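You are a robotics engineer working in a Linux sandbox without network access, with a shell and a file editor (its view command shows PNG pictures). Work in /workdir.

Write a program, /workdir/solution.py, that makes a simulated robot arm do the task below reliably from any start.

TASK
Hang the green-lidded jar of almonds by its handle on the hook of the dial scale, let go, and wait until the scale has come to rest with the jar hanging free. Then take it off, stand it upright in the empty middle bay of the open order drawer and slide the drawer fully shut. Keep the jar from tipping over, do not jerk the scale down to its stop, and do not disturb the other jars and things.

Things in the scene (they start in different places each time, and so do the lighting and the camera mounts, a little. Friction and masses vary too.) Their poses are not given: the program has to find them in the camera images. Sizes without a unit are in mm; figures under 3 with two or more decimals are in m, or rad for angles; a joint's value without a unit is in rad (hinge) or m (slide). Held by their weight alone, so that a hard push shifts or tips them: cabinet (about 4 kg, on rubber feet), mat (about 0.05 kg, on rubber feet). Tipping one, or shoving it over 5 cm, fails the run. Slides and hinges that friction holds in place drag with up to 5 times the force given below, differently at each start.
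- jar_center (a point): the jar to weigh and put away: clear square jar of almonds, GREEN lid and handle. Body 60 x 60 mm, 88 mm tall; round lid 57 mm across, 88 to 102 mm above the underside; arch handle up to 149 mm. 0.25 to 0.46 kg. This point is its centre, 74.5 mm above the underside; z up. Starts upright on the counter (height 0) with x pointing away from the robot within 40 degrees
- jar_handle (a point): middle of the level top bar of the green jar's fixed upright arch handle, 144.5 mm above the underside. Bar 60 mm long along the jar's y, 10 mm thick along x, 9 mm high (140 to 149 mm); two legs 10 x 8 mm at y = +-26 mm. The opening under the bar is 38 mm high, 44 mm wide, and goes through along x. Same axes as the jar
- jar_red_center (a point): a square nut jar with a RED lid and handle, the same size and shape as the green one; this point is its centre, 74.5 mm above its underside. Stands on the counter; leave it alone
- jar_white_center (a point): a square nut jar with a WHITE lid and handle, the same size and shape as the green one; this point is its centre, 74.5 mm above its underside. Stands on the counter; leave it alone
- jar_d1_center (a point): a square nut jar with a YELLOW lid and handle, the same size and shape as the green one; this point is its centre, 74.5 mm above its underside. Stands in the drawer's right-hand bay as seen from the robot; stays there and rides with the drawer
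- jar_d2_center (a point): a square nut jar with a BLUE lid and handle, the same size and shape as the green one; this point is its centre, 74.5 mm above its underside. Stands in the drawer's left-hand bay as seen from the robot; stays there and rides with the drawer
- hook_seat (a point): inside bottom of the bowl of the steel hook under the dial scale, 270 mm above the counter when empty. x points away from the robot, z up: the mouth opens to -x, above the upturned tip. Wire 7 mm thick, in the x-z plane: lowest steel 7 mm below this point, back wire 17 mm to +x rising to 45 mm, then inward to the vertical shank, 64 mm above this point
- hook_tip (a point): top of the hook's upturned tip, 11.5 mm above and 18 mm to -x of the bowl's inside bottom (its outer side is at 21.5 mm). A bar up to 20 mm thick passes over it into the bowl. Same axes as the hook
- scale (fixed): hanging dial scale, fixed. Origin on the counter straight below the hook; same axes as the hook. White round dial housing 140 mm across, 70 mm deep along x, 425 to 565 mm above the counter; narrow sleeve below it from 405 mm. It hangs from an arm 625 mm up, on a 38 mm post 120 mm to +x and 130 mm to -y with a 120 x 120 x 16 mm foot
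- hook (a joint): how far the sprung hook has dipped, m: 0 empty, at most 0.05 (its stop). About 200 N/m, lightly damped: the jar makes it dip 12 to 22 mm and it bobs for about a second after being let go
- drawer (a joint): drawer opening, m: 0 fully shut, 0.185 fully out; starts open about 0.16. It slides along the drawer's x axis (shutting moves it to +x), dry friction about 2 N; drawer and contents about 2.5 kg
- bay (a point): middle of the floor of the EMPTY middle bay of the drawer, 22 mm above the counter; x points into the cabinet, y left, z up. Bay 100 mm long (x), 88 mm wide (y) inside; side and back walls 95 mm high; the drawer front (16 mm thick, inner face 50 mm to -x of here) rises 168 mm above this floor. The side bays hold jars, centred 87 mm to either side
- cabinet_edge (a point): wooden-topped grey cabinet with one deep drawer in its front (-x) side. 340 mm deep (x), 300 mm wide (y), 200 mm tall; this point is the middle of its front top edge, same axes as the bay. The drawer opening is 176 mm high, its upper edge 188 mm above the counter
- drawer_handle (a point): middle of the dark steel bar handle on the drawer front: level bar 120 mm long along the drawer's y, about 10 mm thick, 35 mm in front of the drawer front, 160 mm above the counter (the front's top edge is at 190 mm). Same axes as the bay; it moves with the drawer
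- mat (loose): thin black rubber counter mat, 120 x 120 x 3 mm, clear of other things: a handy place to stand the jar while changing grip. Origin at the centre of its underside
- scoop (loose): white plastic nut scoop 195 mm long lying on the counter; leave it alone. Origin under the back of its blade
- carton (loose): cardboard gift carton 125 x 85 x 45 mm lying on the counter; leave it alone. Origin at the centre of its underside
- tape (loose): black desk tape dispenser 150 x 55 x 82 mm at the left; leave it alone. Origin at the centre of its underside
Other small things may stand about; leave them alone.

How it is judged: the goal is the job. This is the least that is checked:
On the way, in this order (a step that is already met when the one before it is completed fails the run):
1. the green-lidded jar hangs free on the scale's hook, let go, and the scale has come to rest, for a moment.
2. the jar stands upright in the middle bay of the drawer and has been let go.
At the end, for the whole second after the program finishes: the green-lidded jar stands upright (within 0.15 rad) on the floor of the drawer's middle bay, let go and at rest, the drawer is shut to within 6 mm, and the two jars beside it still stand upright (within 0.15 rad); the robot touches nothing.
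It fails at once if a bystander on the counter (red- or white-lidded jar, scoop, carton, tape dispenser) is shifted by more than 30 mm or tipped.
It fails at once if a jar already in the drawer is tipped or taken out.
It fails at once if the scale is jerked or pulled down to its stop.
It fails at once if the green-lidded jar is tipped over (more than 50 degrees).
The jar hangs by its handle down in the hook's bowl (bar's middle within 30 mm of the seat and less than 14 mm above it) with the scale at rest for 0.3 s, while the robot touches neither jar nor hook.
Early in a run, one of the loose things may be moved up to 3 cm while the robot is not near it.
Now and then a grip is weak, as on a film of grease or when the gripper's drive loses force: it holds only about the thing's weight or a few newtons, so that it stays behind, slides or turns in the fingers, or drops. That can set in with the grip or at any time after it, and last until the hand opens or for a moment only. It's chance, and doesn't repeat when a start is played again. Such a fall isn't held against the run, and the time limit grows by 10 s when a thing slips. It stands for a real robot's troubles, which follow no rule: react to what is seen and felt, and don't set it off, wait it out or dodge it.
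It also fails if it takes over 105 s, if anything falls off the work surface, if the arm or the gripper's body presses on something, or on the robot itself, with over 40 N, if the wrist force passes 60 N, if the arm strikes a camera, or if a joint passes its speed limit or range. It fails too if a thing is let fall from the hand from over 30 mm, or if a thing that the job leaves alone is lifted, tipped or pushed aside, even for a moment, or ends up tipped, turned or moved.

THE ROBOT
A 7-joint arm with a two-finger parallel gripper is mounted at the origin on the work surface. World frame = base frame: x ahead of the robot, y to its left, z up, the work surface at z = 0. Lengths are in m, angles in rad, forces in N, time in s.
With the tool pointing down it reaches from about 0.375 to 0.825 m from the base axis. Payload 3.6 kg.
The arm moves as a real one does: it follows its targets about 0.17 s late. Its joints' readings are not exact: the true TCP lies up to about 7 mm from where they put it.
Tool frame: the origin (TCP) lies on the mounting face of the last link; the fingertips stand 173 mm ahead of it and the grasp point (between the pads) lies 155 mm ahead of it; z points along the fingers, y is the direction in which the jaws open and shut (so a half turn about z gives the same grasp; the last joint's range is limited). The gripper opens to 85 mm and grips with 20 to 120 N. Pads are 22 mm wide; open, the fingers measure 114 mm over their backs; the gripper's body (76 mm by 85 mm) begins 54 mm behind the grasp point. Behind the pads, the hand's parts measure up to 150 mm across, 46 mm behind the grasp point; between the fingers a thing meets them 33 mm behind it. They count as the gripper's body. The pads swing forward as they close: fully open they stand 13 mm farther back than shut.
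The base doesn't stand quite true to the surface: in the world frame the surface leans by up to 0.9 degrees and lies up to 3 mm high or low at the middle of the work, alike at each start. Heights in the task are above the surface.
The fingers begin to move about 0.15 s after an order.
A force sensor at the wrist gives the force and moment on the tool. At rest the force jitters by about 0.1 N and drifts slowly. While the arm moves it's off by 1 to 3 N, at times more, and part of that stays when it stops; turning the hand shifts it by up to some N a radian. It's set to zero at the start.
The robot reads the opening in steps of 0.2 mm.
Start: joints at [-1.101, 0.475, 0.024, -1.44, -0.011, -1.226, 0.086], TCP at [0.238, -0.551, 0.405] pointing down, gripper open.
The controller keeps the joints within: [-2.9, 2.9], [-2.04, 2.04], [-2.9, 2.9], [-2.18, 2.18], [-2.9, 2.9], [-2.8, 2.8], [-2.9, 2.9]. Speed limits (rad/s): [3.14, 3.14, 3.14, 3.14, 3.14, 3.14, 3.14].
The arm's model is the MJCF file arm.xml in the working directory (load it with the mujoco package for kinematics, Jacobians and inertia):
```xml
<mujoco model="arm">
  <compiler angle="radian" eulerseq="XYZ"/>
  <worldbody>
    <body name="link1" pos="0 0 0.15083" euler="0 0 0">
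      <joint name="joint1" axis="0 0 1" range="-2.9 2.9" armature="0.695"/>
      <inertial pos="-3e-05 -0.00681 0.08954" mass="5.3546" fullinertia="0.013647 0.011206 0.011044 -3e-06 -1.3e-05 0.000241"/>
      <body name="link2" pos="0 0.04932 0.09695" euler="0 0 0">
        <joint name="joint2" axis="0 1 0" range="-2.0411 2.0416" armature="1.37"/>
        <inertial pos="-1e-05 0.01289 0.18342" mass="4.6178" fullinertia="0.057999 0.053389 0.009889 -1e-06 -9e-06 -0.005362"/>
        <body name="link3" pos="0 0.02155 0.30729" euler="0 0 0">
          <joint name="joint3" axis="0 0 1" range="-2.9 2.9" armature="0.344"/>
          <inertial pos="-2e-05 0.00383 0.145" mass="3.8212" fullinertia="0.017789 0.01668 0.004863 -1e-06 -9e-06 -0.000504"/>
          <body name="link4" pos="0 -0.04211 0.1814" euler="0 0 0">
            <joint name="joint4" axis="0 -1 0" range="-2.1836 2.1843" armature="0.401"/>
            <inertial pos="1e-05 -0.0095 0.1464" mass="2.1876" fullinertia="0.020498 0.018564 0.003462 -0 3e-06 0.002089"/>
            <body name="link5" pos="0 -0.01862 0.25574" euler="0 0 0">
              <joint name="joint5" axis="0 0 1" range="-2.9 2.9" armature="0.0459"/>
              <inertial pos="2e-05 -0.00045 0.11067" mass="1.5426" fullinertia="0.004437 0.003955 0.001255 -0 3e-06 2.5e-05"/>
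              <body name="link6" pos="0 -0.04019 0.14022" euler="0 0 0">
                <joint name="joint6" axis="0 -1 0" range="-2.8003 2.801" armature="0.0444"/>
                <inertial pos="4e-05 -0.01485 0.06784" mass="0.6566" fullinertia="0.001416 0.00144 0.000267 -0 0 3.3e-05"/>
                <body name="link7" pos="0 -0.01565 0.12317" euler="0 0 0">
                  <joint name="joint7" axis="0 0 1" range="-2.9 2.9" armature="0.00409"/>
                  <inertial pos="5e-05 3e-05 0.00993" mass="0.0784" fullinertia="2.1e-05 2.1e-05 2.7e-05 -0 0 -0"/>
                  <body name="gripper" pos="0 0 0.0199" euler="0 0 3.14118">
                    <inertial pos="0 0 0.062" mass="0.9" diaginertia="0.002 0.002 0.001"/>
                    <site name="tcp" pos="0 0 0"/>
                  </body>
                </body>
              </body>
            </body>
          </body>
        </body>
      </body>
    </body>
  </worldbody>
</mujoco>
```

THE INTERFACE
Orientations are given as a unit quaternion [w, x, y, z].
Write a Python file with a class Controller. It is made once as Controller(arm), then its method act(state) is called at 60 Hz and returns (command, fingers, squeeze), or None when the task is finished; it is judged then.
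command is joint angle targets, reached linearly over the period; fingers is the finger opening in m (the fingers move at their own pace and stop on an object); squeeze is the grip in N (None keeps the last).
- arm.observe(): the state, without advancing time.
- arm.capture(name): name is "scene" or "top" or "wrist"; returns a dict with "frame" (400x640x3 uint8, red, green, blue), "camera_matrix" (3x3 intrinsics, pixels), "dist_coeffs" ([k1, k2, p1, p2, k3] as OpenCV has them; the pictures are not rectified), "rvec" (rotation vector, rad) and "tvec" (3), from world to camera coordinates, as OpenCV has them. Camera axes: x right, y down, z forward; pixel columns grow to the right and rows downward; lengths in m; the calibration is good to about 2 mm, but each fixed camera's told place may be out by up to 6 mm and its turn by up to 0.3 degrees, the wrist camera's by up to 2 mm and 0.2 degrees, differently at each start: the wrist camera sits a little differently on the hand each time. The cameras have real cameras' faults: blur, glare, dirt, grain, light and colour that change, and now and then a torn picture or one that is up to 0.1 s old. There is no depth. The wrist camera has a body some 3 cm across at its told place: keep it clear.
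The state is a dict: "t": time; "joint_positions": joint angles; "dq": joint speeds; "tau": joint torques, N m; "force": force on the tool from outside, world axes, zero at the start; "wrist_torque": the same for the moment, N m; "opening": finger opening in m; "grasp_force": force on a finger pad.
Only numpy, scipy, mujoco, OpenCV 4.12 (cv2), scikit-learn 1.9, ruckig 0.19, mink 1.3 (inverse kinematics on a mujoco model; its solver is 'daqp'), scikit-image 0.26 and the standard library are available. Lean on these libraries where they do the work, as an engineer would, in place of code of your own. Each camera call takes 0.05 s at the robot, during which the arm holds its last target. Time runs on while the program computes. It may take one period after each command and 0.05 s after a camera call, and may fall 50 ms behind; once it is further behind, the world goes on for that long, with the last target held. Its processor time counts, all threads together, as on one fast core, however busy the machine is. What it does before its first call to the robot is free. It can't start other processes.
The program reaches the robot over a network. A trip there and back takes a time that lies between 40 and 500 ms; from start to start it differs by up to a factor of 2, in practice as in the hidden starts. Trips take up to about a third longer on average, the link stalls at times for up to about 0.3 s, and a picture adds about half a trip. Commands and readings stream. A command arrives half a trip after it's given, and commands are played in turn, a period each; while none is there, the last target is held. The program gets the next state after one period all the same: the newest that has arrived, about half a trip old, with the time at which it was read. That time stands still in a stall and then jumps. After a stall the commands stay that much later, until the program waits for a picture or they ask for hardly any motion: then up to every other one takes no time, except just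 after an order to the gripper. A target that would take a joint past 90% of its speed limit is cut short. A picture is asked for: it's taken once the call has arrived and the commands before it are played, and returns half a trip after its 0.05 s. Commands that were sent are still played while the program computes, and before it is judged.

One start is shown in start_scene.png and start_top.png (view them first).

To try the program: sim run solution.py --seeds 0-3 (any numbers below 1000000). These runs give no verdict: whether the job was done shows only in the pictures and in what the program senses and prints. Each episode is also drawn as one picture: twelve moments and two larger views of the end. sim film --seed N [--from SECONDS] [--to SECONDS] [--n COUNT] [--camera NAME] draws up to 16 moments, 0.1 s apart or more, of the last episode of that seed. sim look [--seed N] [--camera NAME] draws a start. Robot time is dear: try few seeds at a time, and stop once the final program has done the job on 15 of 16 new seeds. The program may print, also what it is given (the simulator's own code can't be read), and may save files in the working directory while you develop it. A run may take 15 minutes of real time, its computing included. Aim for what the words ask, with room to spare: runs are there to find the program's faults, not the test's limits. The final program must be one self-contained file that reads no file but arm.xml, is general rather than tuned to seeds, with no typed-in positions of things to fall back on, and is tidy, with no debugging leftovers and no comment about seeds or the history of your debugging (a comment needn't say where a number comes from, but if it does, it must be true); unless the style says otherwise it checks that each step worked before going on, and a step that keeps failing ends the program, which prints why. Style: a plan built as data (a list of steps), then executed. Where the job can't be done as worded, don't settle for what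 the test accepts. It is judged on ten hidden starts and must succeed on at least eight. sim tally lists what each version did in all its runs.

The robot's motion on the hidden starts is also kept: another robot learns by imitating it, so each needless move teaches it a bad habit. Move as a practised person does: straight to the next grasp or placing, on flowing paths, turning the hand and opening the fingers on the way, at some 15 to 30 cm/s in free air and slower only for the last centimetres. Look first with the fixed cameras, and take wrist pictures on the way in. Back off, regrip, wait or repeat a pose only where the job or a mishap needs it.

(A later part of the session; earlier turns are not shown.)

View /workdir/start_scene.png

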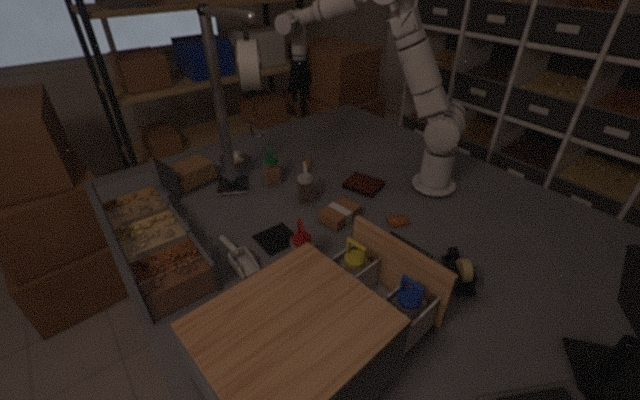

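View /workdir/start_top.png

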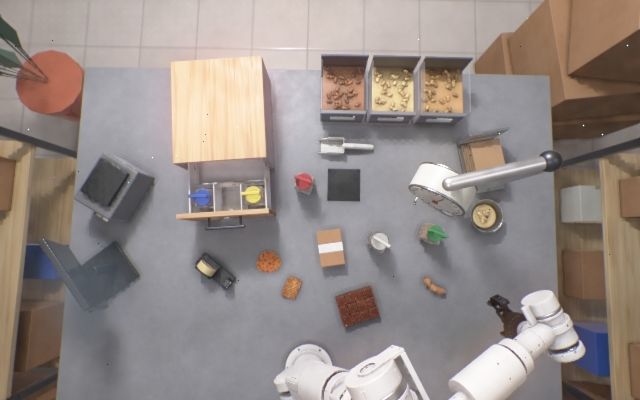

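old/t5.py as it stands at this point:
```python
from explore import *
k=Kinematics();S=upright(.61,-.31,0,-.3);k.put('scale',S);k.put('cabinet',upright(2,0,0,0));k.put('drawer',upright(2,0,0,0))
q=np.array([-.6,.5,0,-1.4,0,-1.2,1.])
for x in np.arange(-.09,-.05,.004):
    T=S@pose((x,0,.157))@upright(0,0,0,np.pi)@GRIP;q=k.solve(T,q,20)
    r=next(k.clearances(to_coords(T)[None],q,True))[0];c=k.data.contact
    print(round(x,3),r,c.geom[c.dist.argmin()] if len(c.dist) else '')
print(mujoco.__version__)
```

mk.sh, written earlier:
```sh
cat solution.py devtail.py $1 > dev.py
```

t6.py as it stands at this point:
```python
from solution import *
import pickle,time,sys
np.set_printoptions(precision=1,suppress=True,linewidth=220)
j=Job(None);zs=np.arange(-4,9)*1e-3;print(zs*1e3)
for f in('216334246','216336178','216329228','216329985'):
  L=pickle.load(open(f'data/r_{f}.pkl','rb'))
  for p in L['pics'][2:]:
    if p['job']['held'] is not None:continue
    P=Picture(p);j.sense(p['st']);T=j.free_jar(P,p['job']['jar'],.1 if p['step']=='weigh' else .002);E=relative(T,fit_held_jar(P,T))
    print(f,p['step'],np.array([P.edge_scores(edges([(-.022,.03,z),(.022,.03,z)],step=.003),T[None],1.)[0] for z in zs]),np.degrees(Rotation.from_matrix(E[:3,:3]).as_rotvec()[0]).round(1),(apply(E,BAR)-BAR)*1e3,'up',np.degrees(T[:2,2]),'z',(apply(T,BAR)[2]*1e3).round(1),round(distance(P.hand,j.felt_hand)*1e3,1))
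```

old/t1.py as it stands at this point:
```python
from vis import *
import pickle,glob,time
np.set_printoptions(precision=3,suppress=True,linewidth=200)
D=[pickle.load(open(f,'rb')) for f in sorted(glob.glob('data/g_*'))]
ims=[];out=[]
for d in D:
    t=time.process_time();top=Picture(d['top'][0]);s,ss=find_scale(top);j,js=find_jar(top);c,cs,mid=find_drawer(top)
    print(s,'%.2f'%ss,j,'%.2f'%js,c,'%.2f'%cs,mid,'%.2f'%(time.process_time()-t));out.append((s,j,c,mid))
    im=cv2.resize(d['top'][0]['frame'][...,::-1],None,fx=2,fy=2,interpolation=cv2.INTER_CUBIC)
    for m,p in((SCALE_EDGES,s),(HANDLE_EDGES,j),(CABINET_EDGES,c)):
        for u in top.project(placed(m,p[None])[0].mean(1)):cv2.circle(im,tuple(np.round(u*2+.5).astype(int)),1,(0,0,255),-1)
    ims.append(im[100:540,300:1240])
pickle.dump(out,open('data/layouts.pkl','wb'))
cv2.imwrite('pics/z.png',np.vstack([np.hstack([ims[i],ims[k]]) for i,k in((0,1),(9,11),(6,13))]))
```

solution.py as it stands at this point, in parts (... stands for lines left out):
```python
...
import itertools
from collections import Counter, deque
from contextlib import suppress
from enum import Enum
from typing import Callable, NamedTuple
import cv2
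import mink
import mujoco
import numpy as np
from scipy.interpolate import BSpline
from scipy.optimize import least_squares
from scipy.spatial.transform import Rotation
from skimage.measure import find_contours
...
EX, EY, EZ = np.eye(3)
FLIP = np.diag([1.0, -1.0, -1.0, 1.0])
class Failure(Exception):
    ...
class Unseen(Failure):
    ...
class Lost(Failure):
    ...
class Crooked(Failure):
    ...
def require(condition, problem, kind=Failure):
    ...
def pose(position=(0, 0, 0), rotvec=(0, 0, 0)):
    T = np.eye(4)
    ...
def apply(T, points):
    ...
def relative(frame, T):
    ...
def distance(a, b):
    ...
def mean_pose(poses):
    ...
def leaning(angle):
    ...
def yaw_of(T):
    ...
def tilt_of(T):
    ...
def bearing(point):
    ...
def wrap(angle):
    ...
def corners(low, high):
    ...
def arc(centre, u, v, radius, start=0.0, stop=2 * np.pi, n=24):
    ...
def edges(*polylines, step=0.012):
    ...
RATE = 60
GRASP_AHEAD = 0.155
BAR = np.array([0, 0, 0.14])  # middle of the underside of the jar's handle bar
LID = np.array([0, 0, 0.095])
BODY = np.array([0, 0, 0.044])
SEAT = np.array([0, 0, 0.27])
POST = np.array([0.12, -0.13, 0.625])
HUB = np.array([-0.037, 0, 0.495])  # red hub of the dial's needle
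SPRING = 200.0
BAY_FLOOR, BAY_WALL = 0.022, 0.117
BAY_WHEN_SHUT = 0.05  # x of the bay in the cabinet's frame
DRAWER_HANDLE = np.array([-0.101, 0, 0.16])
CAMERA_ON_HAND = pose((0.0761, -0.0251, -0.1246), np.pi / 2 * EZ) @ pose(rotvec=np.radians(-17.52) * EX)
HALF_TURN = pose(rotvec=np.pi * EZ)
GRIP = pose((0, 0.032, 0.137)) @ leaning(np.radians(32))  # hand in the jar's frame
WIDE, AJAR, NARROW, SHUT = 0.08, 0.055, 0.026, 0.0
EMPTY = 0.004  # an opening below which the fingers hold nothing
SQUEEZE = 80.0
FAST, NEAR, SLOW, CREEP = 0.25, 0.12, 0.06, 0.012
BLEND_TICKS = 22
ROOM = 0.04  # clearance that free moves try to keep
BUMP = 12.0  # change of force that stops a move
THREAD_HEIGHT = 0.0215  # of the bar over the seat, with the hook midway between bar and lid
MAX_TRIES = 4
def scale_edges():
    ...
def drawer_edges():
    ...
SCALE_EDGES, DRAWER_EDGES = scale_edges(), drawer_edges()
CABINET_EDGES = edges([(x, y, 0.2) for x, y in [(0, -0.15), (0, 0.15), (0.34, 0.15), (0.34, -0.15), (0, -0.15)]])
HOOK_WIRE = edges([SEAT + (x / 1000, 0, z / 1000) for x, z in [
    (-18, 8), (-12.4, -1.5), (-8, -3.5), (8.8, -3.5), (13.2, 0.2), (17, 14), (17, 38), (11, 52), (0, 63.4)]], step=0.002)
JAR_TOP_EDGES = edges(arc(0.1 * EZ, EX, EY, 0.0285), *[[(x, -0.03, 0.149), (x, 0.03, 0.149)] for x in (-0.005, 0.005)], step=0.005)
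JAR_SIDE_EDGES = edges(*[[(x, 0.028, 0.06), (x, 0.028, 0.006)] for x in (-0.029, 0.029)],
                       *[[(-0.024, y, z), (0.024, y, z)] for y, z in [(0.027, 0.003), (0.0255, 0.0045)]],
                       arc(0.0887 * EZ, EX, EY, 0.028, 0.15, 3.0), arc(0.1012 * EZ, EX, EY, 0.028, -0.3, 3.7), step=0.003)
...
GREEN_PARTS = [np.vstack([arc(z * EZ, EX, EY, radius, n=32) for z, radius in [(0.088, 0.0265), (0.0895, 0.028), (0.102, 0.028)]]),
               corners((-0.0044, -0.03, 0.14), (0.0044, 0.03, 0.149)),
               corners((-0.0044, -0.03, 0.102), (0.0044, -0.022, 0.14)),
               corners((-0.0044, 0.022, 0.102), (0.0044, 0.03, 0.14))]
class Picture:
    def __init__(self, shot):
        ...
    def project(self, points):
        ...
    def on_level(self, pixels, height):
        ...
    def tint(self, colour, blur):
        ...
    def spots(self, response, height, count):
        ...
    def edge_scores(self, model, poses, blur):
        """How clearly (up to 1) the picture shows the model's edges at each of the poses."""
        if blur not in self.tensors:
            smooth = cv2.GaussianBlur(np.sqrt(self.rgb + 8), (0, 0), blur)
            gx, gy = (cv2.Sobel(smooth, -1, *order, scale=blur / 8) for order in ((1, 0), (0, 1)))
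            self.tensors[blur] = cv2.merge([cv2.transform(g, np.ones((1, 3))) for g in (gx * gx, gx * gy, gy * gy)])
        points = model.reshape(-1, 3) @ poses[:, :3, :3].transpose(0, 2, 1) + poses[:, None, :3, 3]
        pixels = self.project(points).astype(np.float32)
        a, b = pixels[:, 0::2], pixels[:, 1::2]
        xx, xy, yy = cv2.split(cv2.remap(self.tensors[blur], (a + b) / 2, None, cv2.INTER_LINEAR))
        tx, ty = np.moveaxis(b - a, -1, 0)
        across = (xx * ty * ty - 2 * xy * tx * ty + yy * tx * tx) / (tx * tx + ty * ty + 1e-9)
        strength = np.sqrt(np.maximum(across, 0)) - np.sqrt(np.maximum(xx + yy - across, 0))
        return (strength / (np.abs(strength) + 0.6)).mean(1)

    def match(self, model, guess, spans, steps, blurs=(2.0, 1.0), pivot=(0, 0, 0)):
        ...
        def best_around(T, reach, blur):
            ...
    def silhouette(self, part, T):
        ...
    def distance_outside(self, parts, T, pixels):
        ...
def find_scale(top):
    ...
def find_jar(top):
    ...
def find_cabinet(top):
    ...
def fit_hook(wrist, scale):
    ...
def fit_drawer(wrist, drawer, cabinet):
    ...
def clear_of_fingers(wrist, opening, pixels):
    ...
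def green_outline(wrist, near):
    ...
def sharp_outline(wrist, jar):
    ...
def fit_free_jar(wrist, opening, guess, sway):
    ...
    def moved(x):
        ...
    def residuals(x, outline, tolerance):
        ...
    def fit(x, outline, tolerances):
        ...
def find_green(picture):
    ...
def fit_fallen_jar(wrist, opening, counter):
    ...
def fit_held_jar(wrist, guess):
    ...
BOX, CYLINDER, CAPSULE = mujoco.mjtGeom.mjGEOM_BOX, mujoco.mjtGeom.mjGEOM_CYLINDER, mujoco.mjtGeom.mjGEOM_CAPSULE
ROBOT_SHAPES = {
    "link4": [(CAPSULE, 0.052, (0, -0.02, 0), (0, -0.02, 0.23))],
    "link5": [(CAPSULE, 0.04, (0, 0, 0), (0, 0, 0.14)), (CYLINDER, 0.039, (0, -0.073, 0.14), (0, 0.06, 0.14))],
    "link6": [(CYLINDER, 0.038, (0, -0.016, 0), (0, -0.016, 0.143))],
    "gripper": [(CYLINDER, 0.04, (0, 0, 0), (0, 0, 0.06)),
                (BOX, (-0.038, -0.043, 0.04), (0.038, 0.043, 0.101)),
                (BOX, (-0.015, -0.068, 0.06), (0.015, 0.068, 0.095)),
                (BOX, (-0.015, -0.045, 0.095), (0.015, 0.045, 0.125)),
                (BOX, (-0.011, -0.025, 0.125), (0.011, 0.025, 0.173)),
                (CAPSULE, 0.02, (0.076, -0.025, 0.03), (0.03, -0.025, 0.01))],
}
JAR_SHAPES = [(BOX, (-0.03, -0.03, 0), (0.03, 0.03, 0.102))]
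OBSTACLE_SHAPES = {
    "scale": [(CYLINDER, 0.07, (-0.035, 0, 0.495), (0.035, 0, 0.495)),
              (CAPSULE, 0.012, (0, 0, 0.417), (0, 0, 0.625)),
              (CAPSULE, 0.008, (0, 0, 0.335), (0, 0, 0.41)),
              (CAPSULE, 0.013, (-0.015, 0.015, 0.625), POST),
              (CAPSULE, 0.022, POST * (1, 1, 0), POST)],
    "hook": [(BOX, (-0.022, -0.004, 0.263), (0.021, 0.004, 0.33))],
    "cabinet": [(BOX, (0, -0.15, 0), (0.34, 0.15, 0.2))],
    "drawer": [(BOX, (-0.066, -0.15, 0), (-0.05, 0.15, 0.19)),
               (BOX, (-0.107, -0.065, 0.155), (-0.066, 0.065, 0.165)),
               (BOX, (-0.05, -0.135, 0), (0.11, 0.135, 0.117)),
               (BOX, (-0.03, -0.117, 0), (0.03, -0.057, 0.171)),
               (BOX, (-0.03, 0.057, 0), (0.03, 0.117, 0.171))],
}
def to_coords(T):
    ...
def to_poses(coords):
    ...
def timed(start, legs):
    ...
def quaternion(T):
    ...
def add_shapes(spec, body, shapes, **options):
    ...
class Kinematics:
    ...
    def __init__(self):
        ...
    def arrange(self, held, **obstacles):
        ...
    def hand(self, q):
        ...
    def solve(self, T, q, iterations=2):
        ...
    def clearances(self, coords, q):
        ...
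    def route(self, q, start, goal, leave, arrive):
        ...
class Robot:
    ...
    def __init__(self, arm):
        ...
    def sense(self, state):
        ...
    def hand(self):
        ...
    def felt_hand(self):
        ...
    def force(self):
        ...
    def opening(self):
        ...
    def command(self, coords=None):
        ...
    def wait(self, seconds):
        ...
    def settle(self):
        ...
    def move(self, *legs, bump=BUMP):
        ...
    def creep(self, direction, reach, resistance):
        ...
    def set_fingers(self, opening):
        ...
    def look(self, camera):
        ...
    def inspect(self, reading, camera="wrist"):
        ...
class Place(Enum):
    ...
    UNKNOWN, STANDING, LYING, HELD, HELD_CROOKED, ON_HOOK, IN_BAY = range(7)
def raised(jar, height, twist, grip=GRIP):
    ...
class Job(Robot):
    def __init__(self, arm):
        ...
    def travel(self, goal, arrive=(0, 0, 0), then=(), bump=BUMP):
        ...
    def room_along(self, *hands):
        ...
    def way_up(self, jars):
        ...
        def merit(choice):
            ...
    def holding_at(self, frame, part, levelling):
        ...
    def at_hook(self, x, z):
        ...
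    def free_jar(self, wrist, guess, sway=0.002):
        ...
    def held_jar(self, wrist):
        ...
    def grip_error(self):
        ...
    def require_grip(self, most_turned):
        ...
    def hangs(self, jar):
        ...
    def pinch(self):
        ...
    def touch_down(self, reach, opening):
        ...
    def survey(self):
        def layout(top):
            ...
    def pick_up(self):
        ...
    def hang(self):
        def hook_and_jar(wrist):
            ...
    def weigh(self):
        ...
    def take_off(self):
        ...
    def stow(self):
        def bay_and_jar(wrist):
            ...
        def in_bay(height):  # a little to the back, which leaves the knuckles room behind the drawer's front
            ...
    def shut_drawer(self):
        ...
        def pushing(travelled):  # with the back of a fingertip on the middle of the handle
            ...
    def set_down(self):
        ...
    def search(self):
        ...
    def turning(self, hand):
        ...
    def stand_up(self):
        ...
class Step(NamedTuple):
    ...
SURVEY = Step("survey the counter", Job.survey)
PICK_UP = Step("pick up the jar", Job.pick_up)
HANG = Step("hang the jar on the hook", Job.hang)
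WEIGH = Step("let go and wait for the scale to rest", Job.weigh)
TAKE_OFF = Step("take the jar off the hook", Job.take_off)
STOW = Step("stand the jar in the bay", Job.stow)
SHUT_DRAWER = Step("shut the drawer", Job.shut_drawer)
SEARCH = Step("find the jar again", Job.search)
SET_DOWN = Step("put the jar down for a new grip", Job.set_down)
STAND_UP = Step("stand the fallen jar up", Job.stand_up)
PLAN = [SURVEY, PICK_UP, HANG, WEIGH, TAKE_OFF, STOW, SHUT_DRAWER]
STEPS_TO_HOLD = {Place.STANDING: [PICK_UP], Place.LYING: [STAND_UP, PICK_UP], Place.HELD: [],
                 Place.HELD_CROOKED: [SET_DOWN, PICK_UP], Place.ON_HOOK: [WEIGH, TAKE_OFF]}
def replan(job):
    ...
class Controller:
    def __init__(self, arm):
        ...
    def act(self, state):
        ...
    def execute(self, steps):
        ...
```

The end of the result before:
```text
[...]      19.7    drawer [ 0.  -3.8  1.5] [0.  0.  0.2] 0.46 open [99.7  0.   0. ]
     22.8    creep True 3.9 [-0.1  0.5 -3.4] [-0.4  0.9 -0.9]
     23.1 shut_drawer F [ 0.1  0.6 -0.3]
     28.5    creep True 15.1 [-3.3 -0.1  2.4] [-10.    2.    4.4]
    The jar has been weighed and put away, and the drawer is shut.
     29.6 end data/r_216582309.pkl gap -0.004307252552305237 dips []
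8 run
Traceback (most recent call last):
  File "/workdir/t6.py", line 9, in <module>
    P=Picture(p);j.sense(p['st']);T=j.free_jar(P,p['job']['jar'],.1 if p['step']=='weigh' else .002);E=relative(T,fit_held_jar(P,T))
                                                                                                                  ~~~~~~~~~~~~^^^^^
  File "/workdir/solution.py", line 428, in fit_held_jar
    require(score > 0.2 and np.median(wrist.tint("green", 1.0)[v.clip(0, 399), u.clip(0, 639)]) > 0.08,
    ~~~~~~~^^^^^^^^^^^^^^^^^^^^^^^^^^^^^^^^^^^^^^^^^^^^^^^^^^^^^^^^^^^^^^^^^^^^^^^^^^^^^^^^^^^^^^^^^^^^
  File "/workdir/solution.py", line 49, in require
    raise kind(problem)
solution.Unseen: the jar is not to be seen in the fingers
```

```bash
cd /workdir; sim film --seed 9 --from 6.6 --to 11 --n 16 --camera scene; cat > t5.py <<'E'
from solution import *
import pickle
a=pickle.load(open('data/r_216495998.pkl','rb'))['pics'];b=pickle.load(open('data/r_216552628.pkl','rb'))['pics']
print([p['cam'] for p in a],[p['cam'] for p in b])
ims=[p['frame'][...,::-1] for p in a[1:5]+b[-2:]]
cv2.imwrite('pics/z2.png',np.vstack([np.hstack(ims[:3]),np.hstack(ims[3:6])]))
E
python t5.py; sim film --seed 10 --from 6.8 --to 9.8 --n 12 --camera wrist; ls -t pics | head -4
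```

View /workdir/pics/z2.png

View /workdir/pics/part_3_9.png

View /workdir/pics/part_4_10.png

```text
picture: /workdir/pics/part_3_9.png
['top', 'wrist', 'wrist', 'wrist', 'wrist', 'wrist'] ['top', 'wrist', 'wrist', 'wrist', 'wrist']
picture: /workdir/pics/part_4_10.png
part_4_10.png
z2.png
part_3_9.png
film_38_11.png
```

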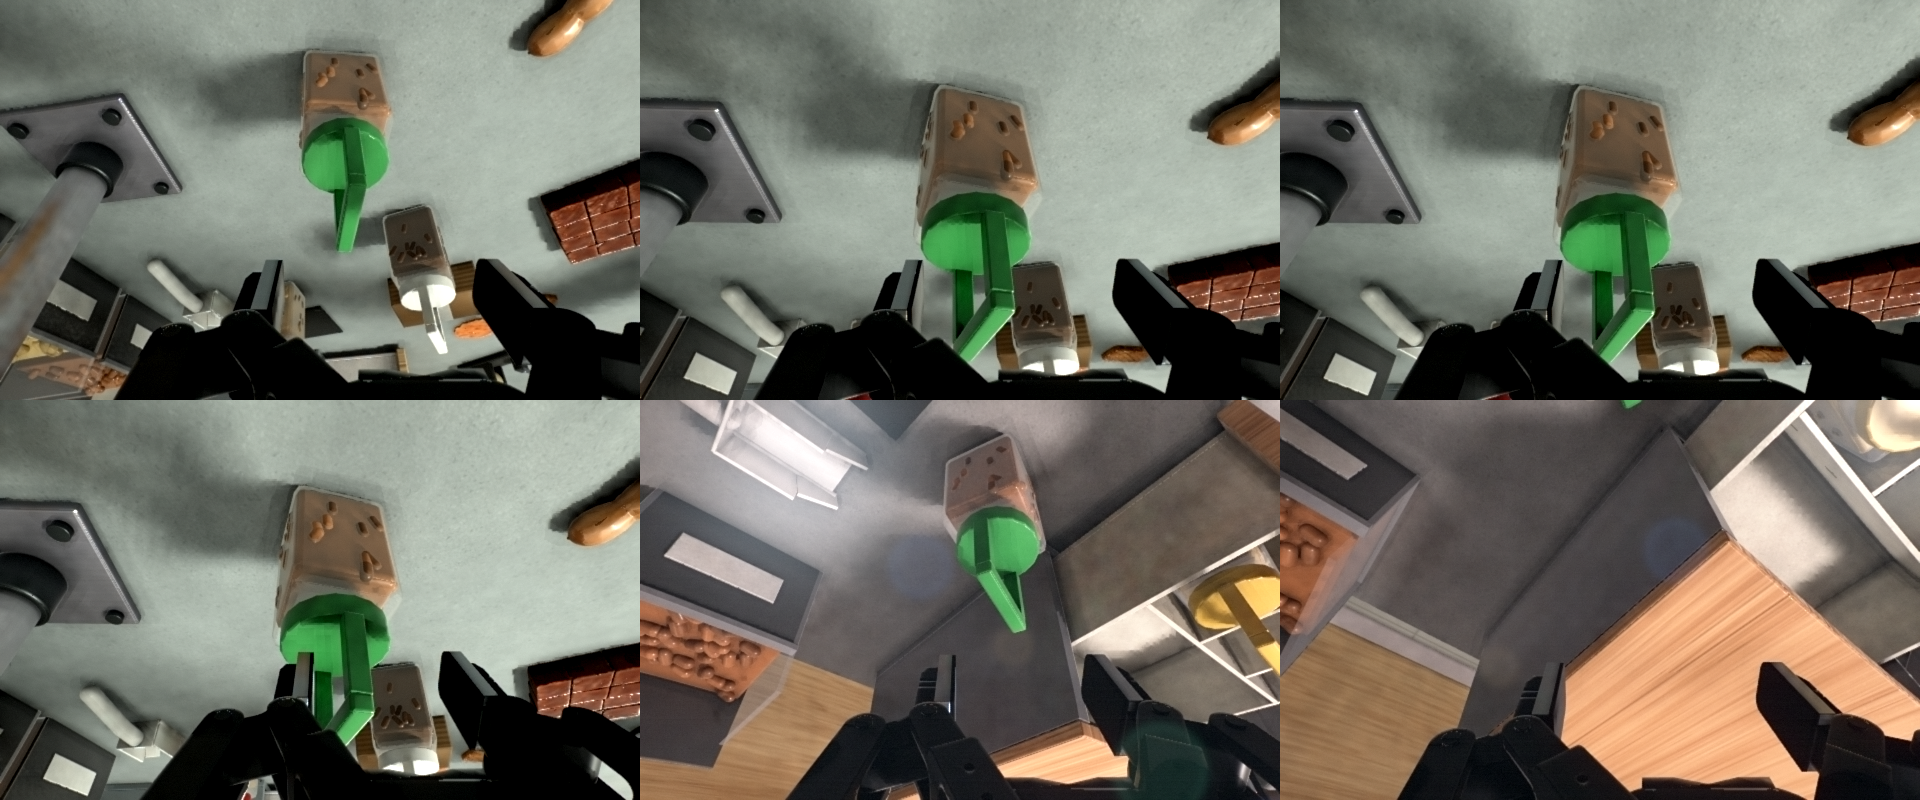

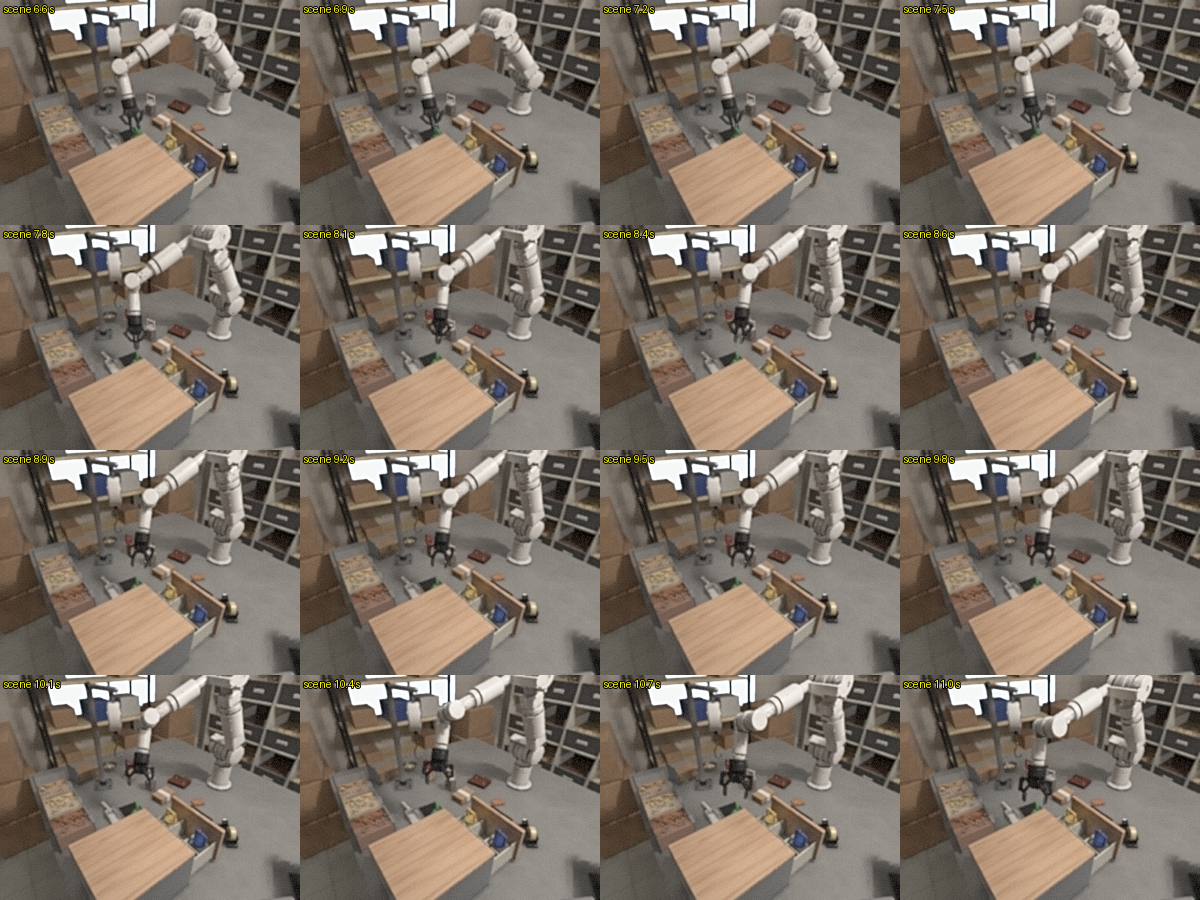

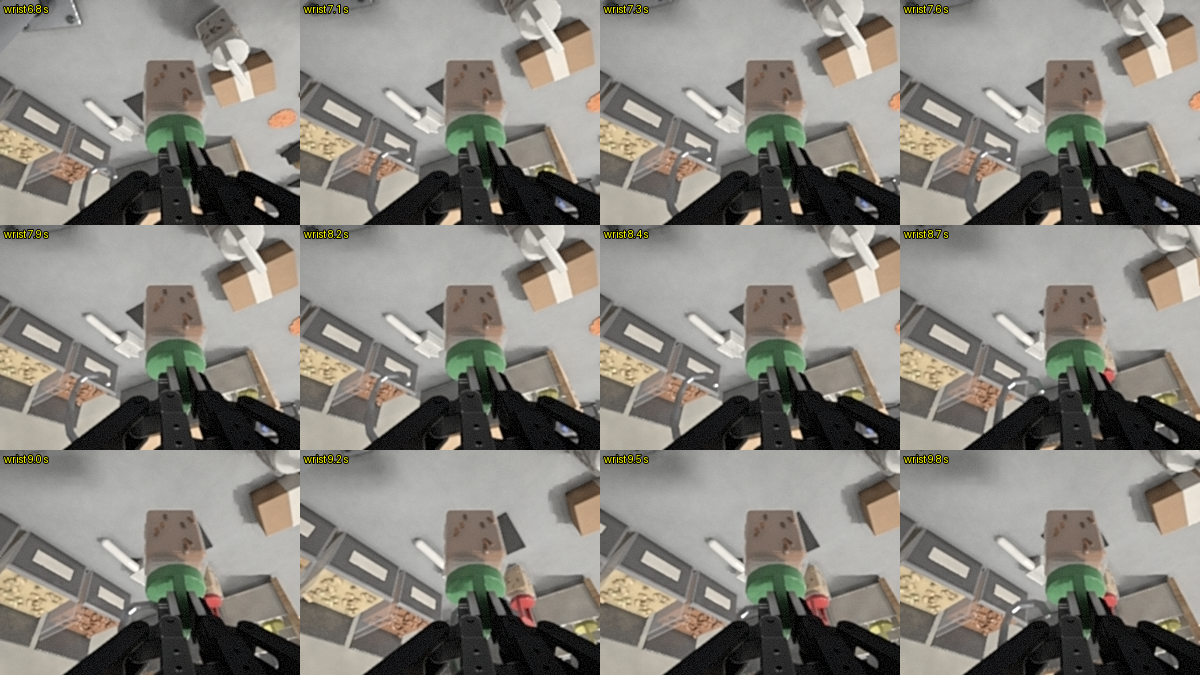

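```bash
cd /workdir; cat > hooktail.py <<'E'
def views(self):
    self.fingers=.009;self.held=None;out=[]
    for side,V in((np.pi,[(-.125,.05,0),(-.1,.045,0),(-.085,.035,-.18)]),(0,[(-.125,.05,0),(-.1,.045,0),(-.085,.035,0)])):
        for x,z,tw in V:
            yield from self.travel(self.scale@pose(SEAT+(x,0,z),(side+tw)*EZ)@pose(-BAR)@GRIP)
            yield from self.look('wrist')
        self.way_out=[],-.05*self.scale[:3,0]
PLAN[1:]=[Step('views',views)]
E
sh mk.sh hooktail.py; sim run dev.py --seeds 10,4,12,13,14,16,17,18 | grep -E "^seed.*(ran|stop)|end"
```

```bash
cd /workdir; cat > t5.py <<'E'
from solution import *
import solution,pickle
np.set_printoptions(precision=2,suppress=True,linewidth=220)
a=pickle.load(open('data/r_216495998.pkl','rb'))['pics'];ims=[]
for p in a[1:3]:
    P=Picture(p);T=p['job']['jar'];im=cv2.resize(p['frame'][...,::-1],None,fx=2,fy=2)
    for u in green_outline(P,apply(T,LID)):cv2.circle(im,tuple((u*2+1).astype(int)),1,(0,0,255),-1)
    for q in GREEN_PARTS:cv2.polylines(im,[cv2.convexHull((P.project(apply(T,q))*2+1).astype(np.int32))],True,(255,255,0))
    ims.append(im[:,400:1000])
cv2.imwrite('pics/z2.png',np.hstack(ims))
E
python t5.py
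```

View /workdir/pics/z2.png

```text
seed 10: ran (12.67 s)
     11.0 end data/r_216677515.pkl gap None dips []
seed 4: ran (11.97 s, 0.05 s of it while the program computed)
     10.4 end data/r_216677155.pkl gap None dips []
seed 12: ran (11.81 s, 0.06 s of it while the program computed)
     10.2 end data/r_216676711.pkl gap None dips []
seed 13: ran (12.66 s)
     11.0 end data/r_216677405.pkl gap None dips []
seed 14: ran (12.16 s)
     10.5 end data/r_216697285.pkl gap None dips []
seed 16: ran (12.36 s, 0.07 s of it while the program computed)
     10.7 end data/r_216698882.pkl gap None dips []
seed 17: ran (11.93 s, 0.07 s of it while the program computed)
     10.4 end data/r_216698758.pkl gap None dips []
seed 18: ran (12.15 s, 0.07 s of it while the program computed)
     10.6 end data/r_216699481.pkl gap None dips []
```

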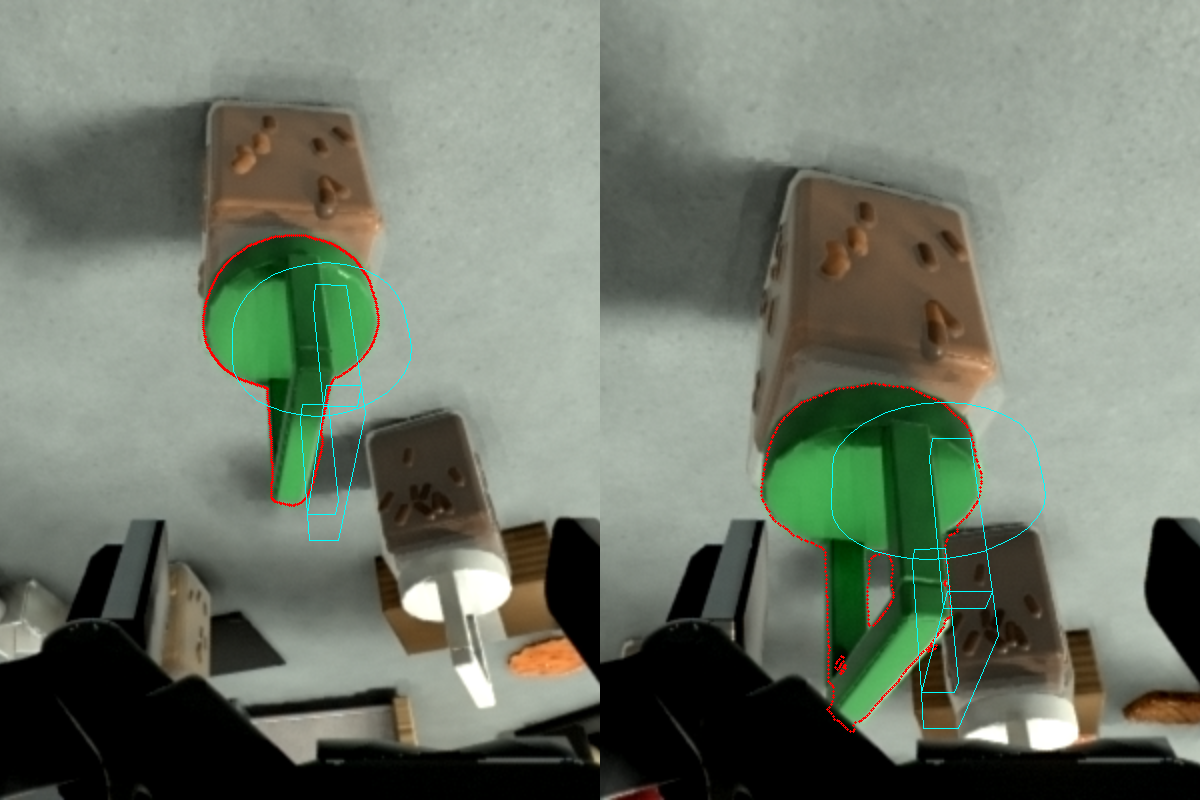

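```bash
cd /workdir; cat > t10.py <<'E'
from solution import *
import pickle
np.set_printoptions(precision=2,suppress=True,linewidth=220)
F='216677515 216677155 216676711 216677405 216697285 216698882 216698758 216699481'.split()
def outline(P,S,collar):
    eye=apply(np.linalg.inv(S),P.eye)
    def tube(W,r):
        n=np.cross(W[:,1]-W[:,0],W.mean(1)-eye);n=r*(n/np.linalg.norm(n,axis=1,keepdims=True))[:,None];return np.vstack([W+n,W-n])
    o=[tube(HOOK_WIRE,.0035)]
    if collar:o+=[tube(edges([SEAT+.067*EZ,SEAT+.081*EZ],step=.0015),.008),tube(edges([SEAT+.084*EZ,SEAT+.1*EZ],step=.002),.0037)]
    return np.vstack(o)
def scores(P,model,poses,blur,sat):
    P.edge_scores(model[:1],poses[:1],blur)
    pts=model.reshape(-1,3)@poses[:,:3,:3].transpose(0,2,1)+poses[:,None,:3,3];px=P.project(pts).astype(np.float32);a,b=px[:,0::2],px[:,1::2]
    xx,xy,yy=cv2.split(cv2.remap(P.tensors[blur],(a+b)/2,None,cv2.INTER_LINEAR));tx,ty=np.moveaxis(b-a,-1,0)
    ac=(xx*ty*ty-2*xy*tx*ty+yy*tx*tx)/(tx*tx+ty*ty+1e-9);A,B=np.sqrt(np.maximum(ac,0)),np.sqrt(np.maximum(xx+yy-ac,0))
    if sat<0:return ((A-2*B)/(A+B-sat)).clip(-.3).mean(1)
    return ((A-B)/(np.abs(A-B)+sat)).mean(1)
off=np.stack(np.meshgrid(np.arange(-20,21,1.5),np.arange(-22,23,3.),np.arange(-16,7,1.5)),-1).reshape(-1,3)*1e-3
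ims=[];R=[]
for f in F:
    pics=pickle.load(open(f'data/r_{f}.pkl','rb'))['pics'][1:];S=pics[0]['job']['scale'];Ps=[Picture(p) for p in pics]
    poses=np.tile(S,(len(off),1,1));poses[:,:3,3]=apply(S,off)
    base=[scores(P,outline(P,S,0),poses,1.5,.6) for P in Ps];truth=[off[sum(base[i:i+3]).argmax()] for i in(0,3)];print(f,truth[0]*1e3,truth[1]*1e3)
    r=[]
    for i,P in enumerate(Ps):
        t=truth[i//3];px=P.project(apply(S,off+SEAT));far=(np.linalg.norm(px-P.project(apply(S,t+SEAT)),axis=1)>6)|(np.linalg.norm(off-t,axis=1)>.009)
        r.append([[s[~far].max(),s[far].max()] for s in(scores(P,outline(P,S,c),poses,b,sat) for c,b,sat in((0,1.5,.6),(1,1.5,.6),(0,1.,.2),(1,1.,.2),(0,1.,-.15),(1,1.,-.15)))])
        if f in F[:3]:
            im=pics[i]['frame'][...,::-1].copy()
            for u in P.project(apply(S@pose(t),outline(P,S,1).mean(1)))[::2]:cv2.circle(im,tuple(np.rint(u).astype(int)),0,(0,0,255),-1)
            ims.append(im[120:,:320] if i<3 else im[120:,320:])
    R.append(r)
R=np.array(R);m=R[...,0]-R[...,1];print('min margin view x variant');print(m.min(0));print(m.mean(0));print('min true');print(R[...,0].min(0));print('max false');print(R[...,1].max(0))
cv2.imwrite('pics/z.png',np.vstack([np.hstack(ims[i:i+6]) for i in(0,6,12)]))
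E
python t10.py
```

View /workdir/pics/z.png

```text
216677515 [ 2.5  5.  -5.5] [-2.  5. -7.]
216677155 [ 7.  2. -7.] [ 2.5  5.  -7. ]
216676711 [ 7.   2.  -5.5] [  8.5   2.  -10. ]
216677405 [-3.5  2.  -5.5] [-5.   5.  -5.5]
216697285 [ 1. -1. -4.] [  7.  -7. -13.]
216698882 [ 4.  11.  -2.5] [ 11.5   5.  -13. ]
216698758 [ 8.5 -1.  -4. ] [ 7.  5. -7.]
216699481 [ 2.5 -1.  -2.5] [ 2.5  2.  -5.5]
min margin view x variant
[[ 0.01 -0.01  0.02 -0.02  0.03  0.  ]
 [-0.01 -0.02  0.07  0.05  0.05  0.03]
 [ 0.   -0.   -0.01 -0.01 -0.01 -0.  ]
 [-0.06 -0.05 -0.05 -0.04 -0.03 -0.02]
 [ 0.01  0.   -0.   -0.   -0.01 -0.01]
 [ 0.01  0.    0.01  0.01 -0.01 -0.  ]]
[[ 0.05  0.02  0.06  0.04  0.07  0.03]
 [ 0.06  0.03  0.1   0.07  0.08  0.05]
 [ 0.03  0.02  0.04  0.03  0.05  0.04]
 [-0.01 -0.01 -0.   -0.    0.    0.  ]
 [ 0.04  0.03  0.05  0.03  0.03  0.03]
 [ 0.04  0.03  0.05  0.04  0.05  0.03]]
min true
[[0.44 0.4  0.57 0.51 0.31 0.28]
 [0.36 0.32 0.54 0.47 0.25 0.23]
 [0.36 0.27 0.47 0.36 0.24 0.19]
 [0.16 0.12 0.23 0.17 0.12 0.09]
 [0.32 0.27 0.45 0.37 0.26 0.21]
 [0.34 0.26 0.45 0.35 0.25 0.19]]
max false
[[0.48 0.43 0.63 0.53 0.41 0.37]
 [0.49 0.43 0.62 0.53 0.42 0.38]
 [0.55 0.42 0.66 0.5  0.45 0.35]
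 [0.28 0.22 0.4  0.3  0.25 0.19]
 [0.5  0.38 0.65 0.5  0.45 0.34]
 [0.48 0.37 0.62 0.47 0.46 0.35]]
```

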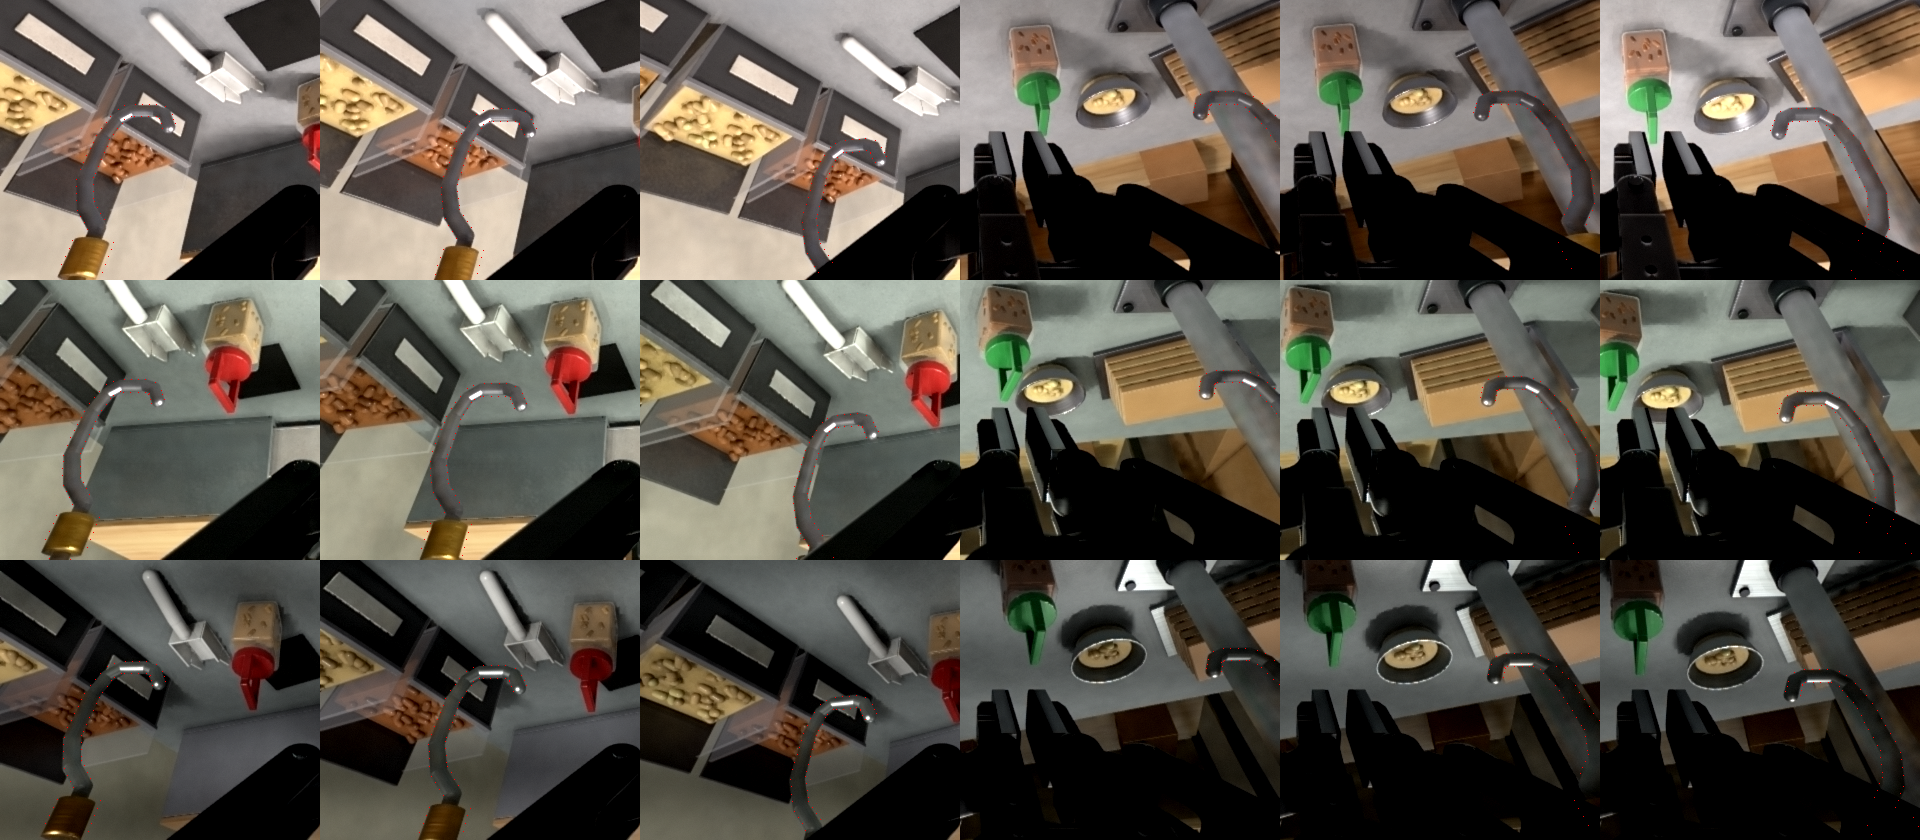

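```bash
cd /workdir; cat > t11.py <<'E'
from solution import *
import solution,pickle,time
np.set_printoptions(precision=1,suppress=True,linewidth=250)
F='216677515 216677155 216676711 216677405 216697285 216698882 216698758 216699481'.split()
src=open('solution.py').read()
for sat,blurs in((.6,(1.2,.8)),(.25,(1.2,.8)),(.12,(1.2,.8))):
    g={};exec(src.replace('np.abs(strength) + 0.6','np.abs(strength) + %g'%sat),g);print(sat)
    for f in F:
        pics=pickle.load(open(f'data/r_{f}.pkl','rb'))['pics'][1:];S=pics[0]['job']['scale']@pose(-.006*EZ);o=[]
        for i in(0,1,2,4,5):
            P=g['Picture'](pics[i]);t=time.process_time()
            eye=apply(np.linalg.inv(S),P.eye);n=np.cross(HOOK_WIRE[:,1]-HOOK_WIRE[:,0],HOOK_WIRE.mean(1)-eye);n=.0035*(n/np.linalg.norm(n,axis=1,keepdims=True))[:,None];m=np.vstack([HOOK_WIRE+n,HOOK_WIRE-n])
            ray=SEAT+.02*EZ-eye;V=pose(rotvec=Rotation.align_vectors([ray,EZ],[EY,EZ],[np.inf,1])[0].as_rotvec())
            T,s=P.match(apply(np.linalg.inv(V),m),S@V,(.018,.016,.012,0,0,0),(.001,.004,.001,0,0,0),blurs);T=T@np.linalg.inv(V)
            o.append('%-18s %.2f'%(relative(S,T)[:3,3]*1e3,s))
        print(*o,sep=' | ')
print(time.process_time()-t)
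E
python t11.py
```

```text
0.6
[1.7 4.5 1.5]      0.47 | [2.4 5.  0.9]      0.51 | [3.7 6.2 0.2]      0.37 | [-0.7  3.6 -2.3]   0.54 | [-1.2  4.1 -1.9]   0.53
[ 6.8  2.3 -1.3]   0.54 | [ 6.4  1.5 -0.9]   0.45 | [ 7.1  2.  -1.8]   0.47 | [ 5.6  1.4 -3.4]   0.53 | [ 5.7  1.2 -3.7]   0.49
[12.5  9.5 -2.2]   0.43 | [6.  0.5 1.5]      0.47 | [10.6  7.  -0.6]   0.46 | [ 4.9  5.9 -1.1]   0.39 | [ 5.2  5.7 -1.7]   0.45
[-5.1  0.8  1.6]   0.48 | [-4.5  0.9  1.1]   0.54 | [-4.7  1.1  0.8]   0.46 | [-4.1  3.6 -1. ]   0.36 | [-0.6 -0.9 -4.2]   0.33
[ 1.4 -0.5  1.7]   0.48 | [ 9.4 12.7 -3.9]   0.35 | [ 0.8 -1.7  2.3]   0.53 | [ 3.8 -2.4 -4. ]   0.39 | [ 2.8 -2.  -2.6]   0.36
[ 5.2 12.8  2.5]   0.51 | [ 6.1 13.1  1.6]   0.52 | [ 5.4 12.5  2.1]   0.47 | [ 4.5 12.9 -0.6]   0.35 | [ 4.  13.4 -0.3]   0.34
[ 8.  -1.2  1.6]   0.50 | [ 8.7 -0.8  1.4]   0.56 | [9.2 0.2 0.5]      0.58 | [ 6.1  5.4 -0. ]   0.35 | [ 7.7  3.4 -1.5]   0.48
[4.1 0.8 2.2]      0.47 | [ 3.5 -0.2  2.4]   0.51 | [ 3.1 -1.3  3.1]   0.58 | [ 3.3  0.6 -0.2]   0.42 | [ 4.3 -0.6 -0.8]   0.40
0.25
[ 5.6  9.5 -1.5]   0.59 | [2.1 4.6 1.1]      0.65 | [3.6 6.3 0.2]      0.50 | [-1.   3.9 -2.1]   0.70 | [-1.5  4.4 -1.6]   0.67
[ 6.8  2.3 -1.3]   0.69 | [ 7.3  3.  -1.9]   0.63 | [ 7.3  2.4 -2. ]   0.62 | [ 5.6  1.4 -3.4]   0.71 | [ 6.1  0.8 -3.7]   0.63
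[12.2  9.2 -1.9]   0.58 | [6.  0.5 1.4]      0.63 | [10.8  7.4 -0.8]   0.61 | [ 4.9  5.9 -1.1]   0.52 | [ 5.2  5.7 -1.7]   0.59
[-6.1 -0.6  2.6]   0.62 | [-4.5  0.9  1.1]   0.68 | [-4.1  1.9  0.4]   0.59 | [-3.7  3.4 -1.2]   0.54 | [-0.6 -0.9 -4.2]   0.47
[2.  0.2 1.2]      0.63 | [ 9.4 12.7 -3.9]   0.47 | [ 0.5 -2.1  2.5]   0.67 | [ 4.2 -2.7 -4.2]   0.56 | [ 2.8 -2.  -2.6]   0.51
[ 5.2 12.8  2.5]   0.68 | [ 6.1 13.1  1.6]   0.71 | [ 5.4 12.5  2.1]   0.63 | [ 4.5 12.9 -0.6]   0.47 | [ 3.9 13.3 -0.3]   0.48
[ 7.7 -1.6  1.9]   0.63 | [ 8.8 -0.7  1.5]   0.70 | [9.2 0.2 0.5]      0.71 | [ 6.1  5.4 -0. ]   0.49 | [ 7.7  3.4 -1.5]   0.63
[4.1 0.8 2.2]      0.62 | [ 3.2 -0.6  2.7]   0.67 | [ 3.3 -0.9  2.9]   0.71 | [ 3.3  0.6 -0.2]   0.59 | [ 4.3 -0.6 -0.8]   0.54
0.12
[ 6.2 10.4 -1.7]   0.69 | [2.8 6.1 1. ]      0.73 | [12.3 18.8 -5. ]   0.54 | [-0.6  3.6 -2.2]   0.80 | [-1.5  4.4 -1.6]   0.76
[ 6.6  1.9 -1.1]   0.79 | [ 7.3  3.  -1.9]   0.75 | [ 7.1  2.  -1.9]   0.71 | [ 5.6  1.4 -3.4]   0.82 | [ 4.8  2.2 -3.1]   0.71
[12.4  9.6 -2. ]   0.67 | [5.8 0.1 1.6]      0.73 | [10.8  7.4 -0.8]   0.71 | [ 5.   5.8 -0.9]   0.61 | [ 4.6  6.4 -1.3]   0.68
[-6.1 -0.6  2.6]   0.70 | [-4.1  1.6  0.6]   0.76 | [-4.1  1.9  0.4]   0.67 | [-3.7  3.4 -1.2]   0.68 | [-0.6 -0.9 -4.2]   0.57
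[2.6 0.9 0.8]      0.72 | [ 1.3 -1.3  2. ]   0.63 | [ 0.5 -2.1  2.5]   0.76 | [ 4.2 -2.7 -4.2]   0.67 | [ 3.  -2.5 -2.7]   0.61
[ 5.6 13.6  2.1]   0.79 | [ 6.2 13.   1.6]   0.82 | [ 5.4 12.5  2.1]   0.73 | [ 5.2 12.3 -1.1]   0.56 | [ 3.6 13.8 -0.3]   0.58
[ 7.7 -1.6  1.9]   0.71 | [ 8.8 -0.7  1.5]   0.80 | [8.7 0.1 1. ]      0.78 | [5.7 5.7 0.2]      0.59 | [ 7.7  3.4 -1.5]   0.72
[ 3.  -0.5  3.2]   0.72 | [4.8 1.7 1.4]      0.78 | [4.3 0.5 2. ]      0.79 | [ 3.6  0.2 -0.4]   0.70 | [ 3.8  0.2 -0.4]   0.64
0.16552057799999886
```

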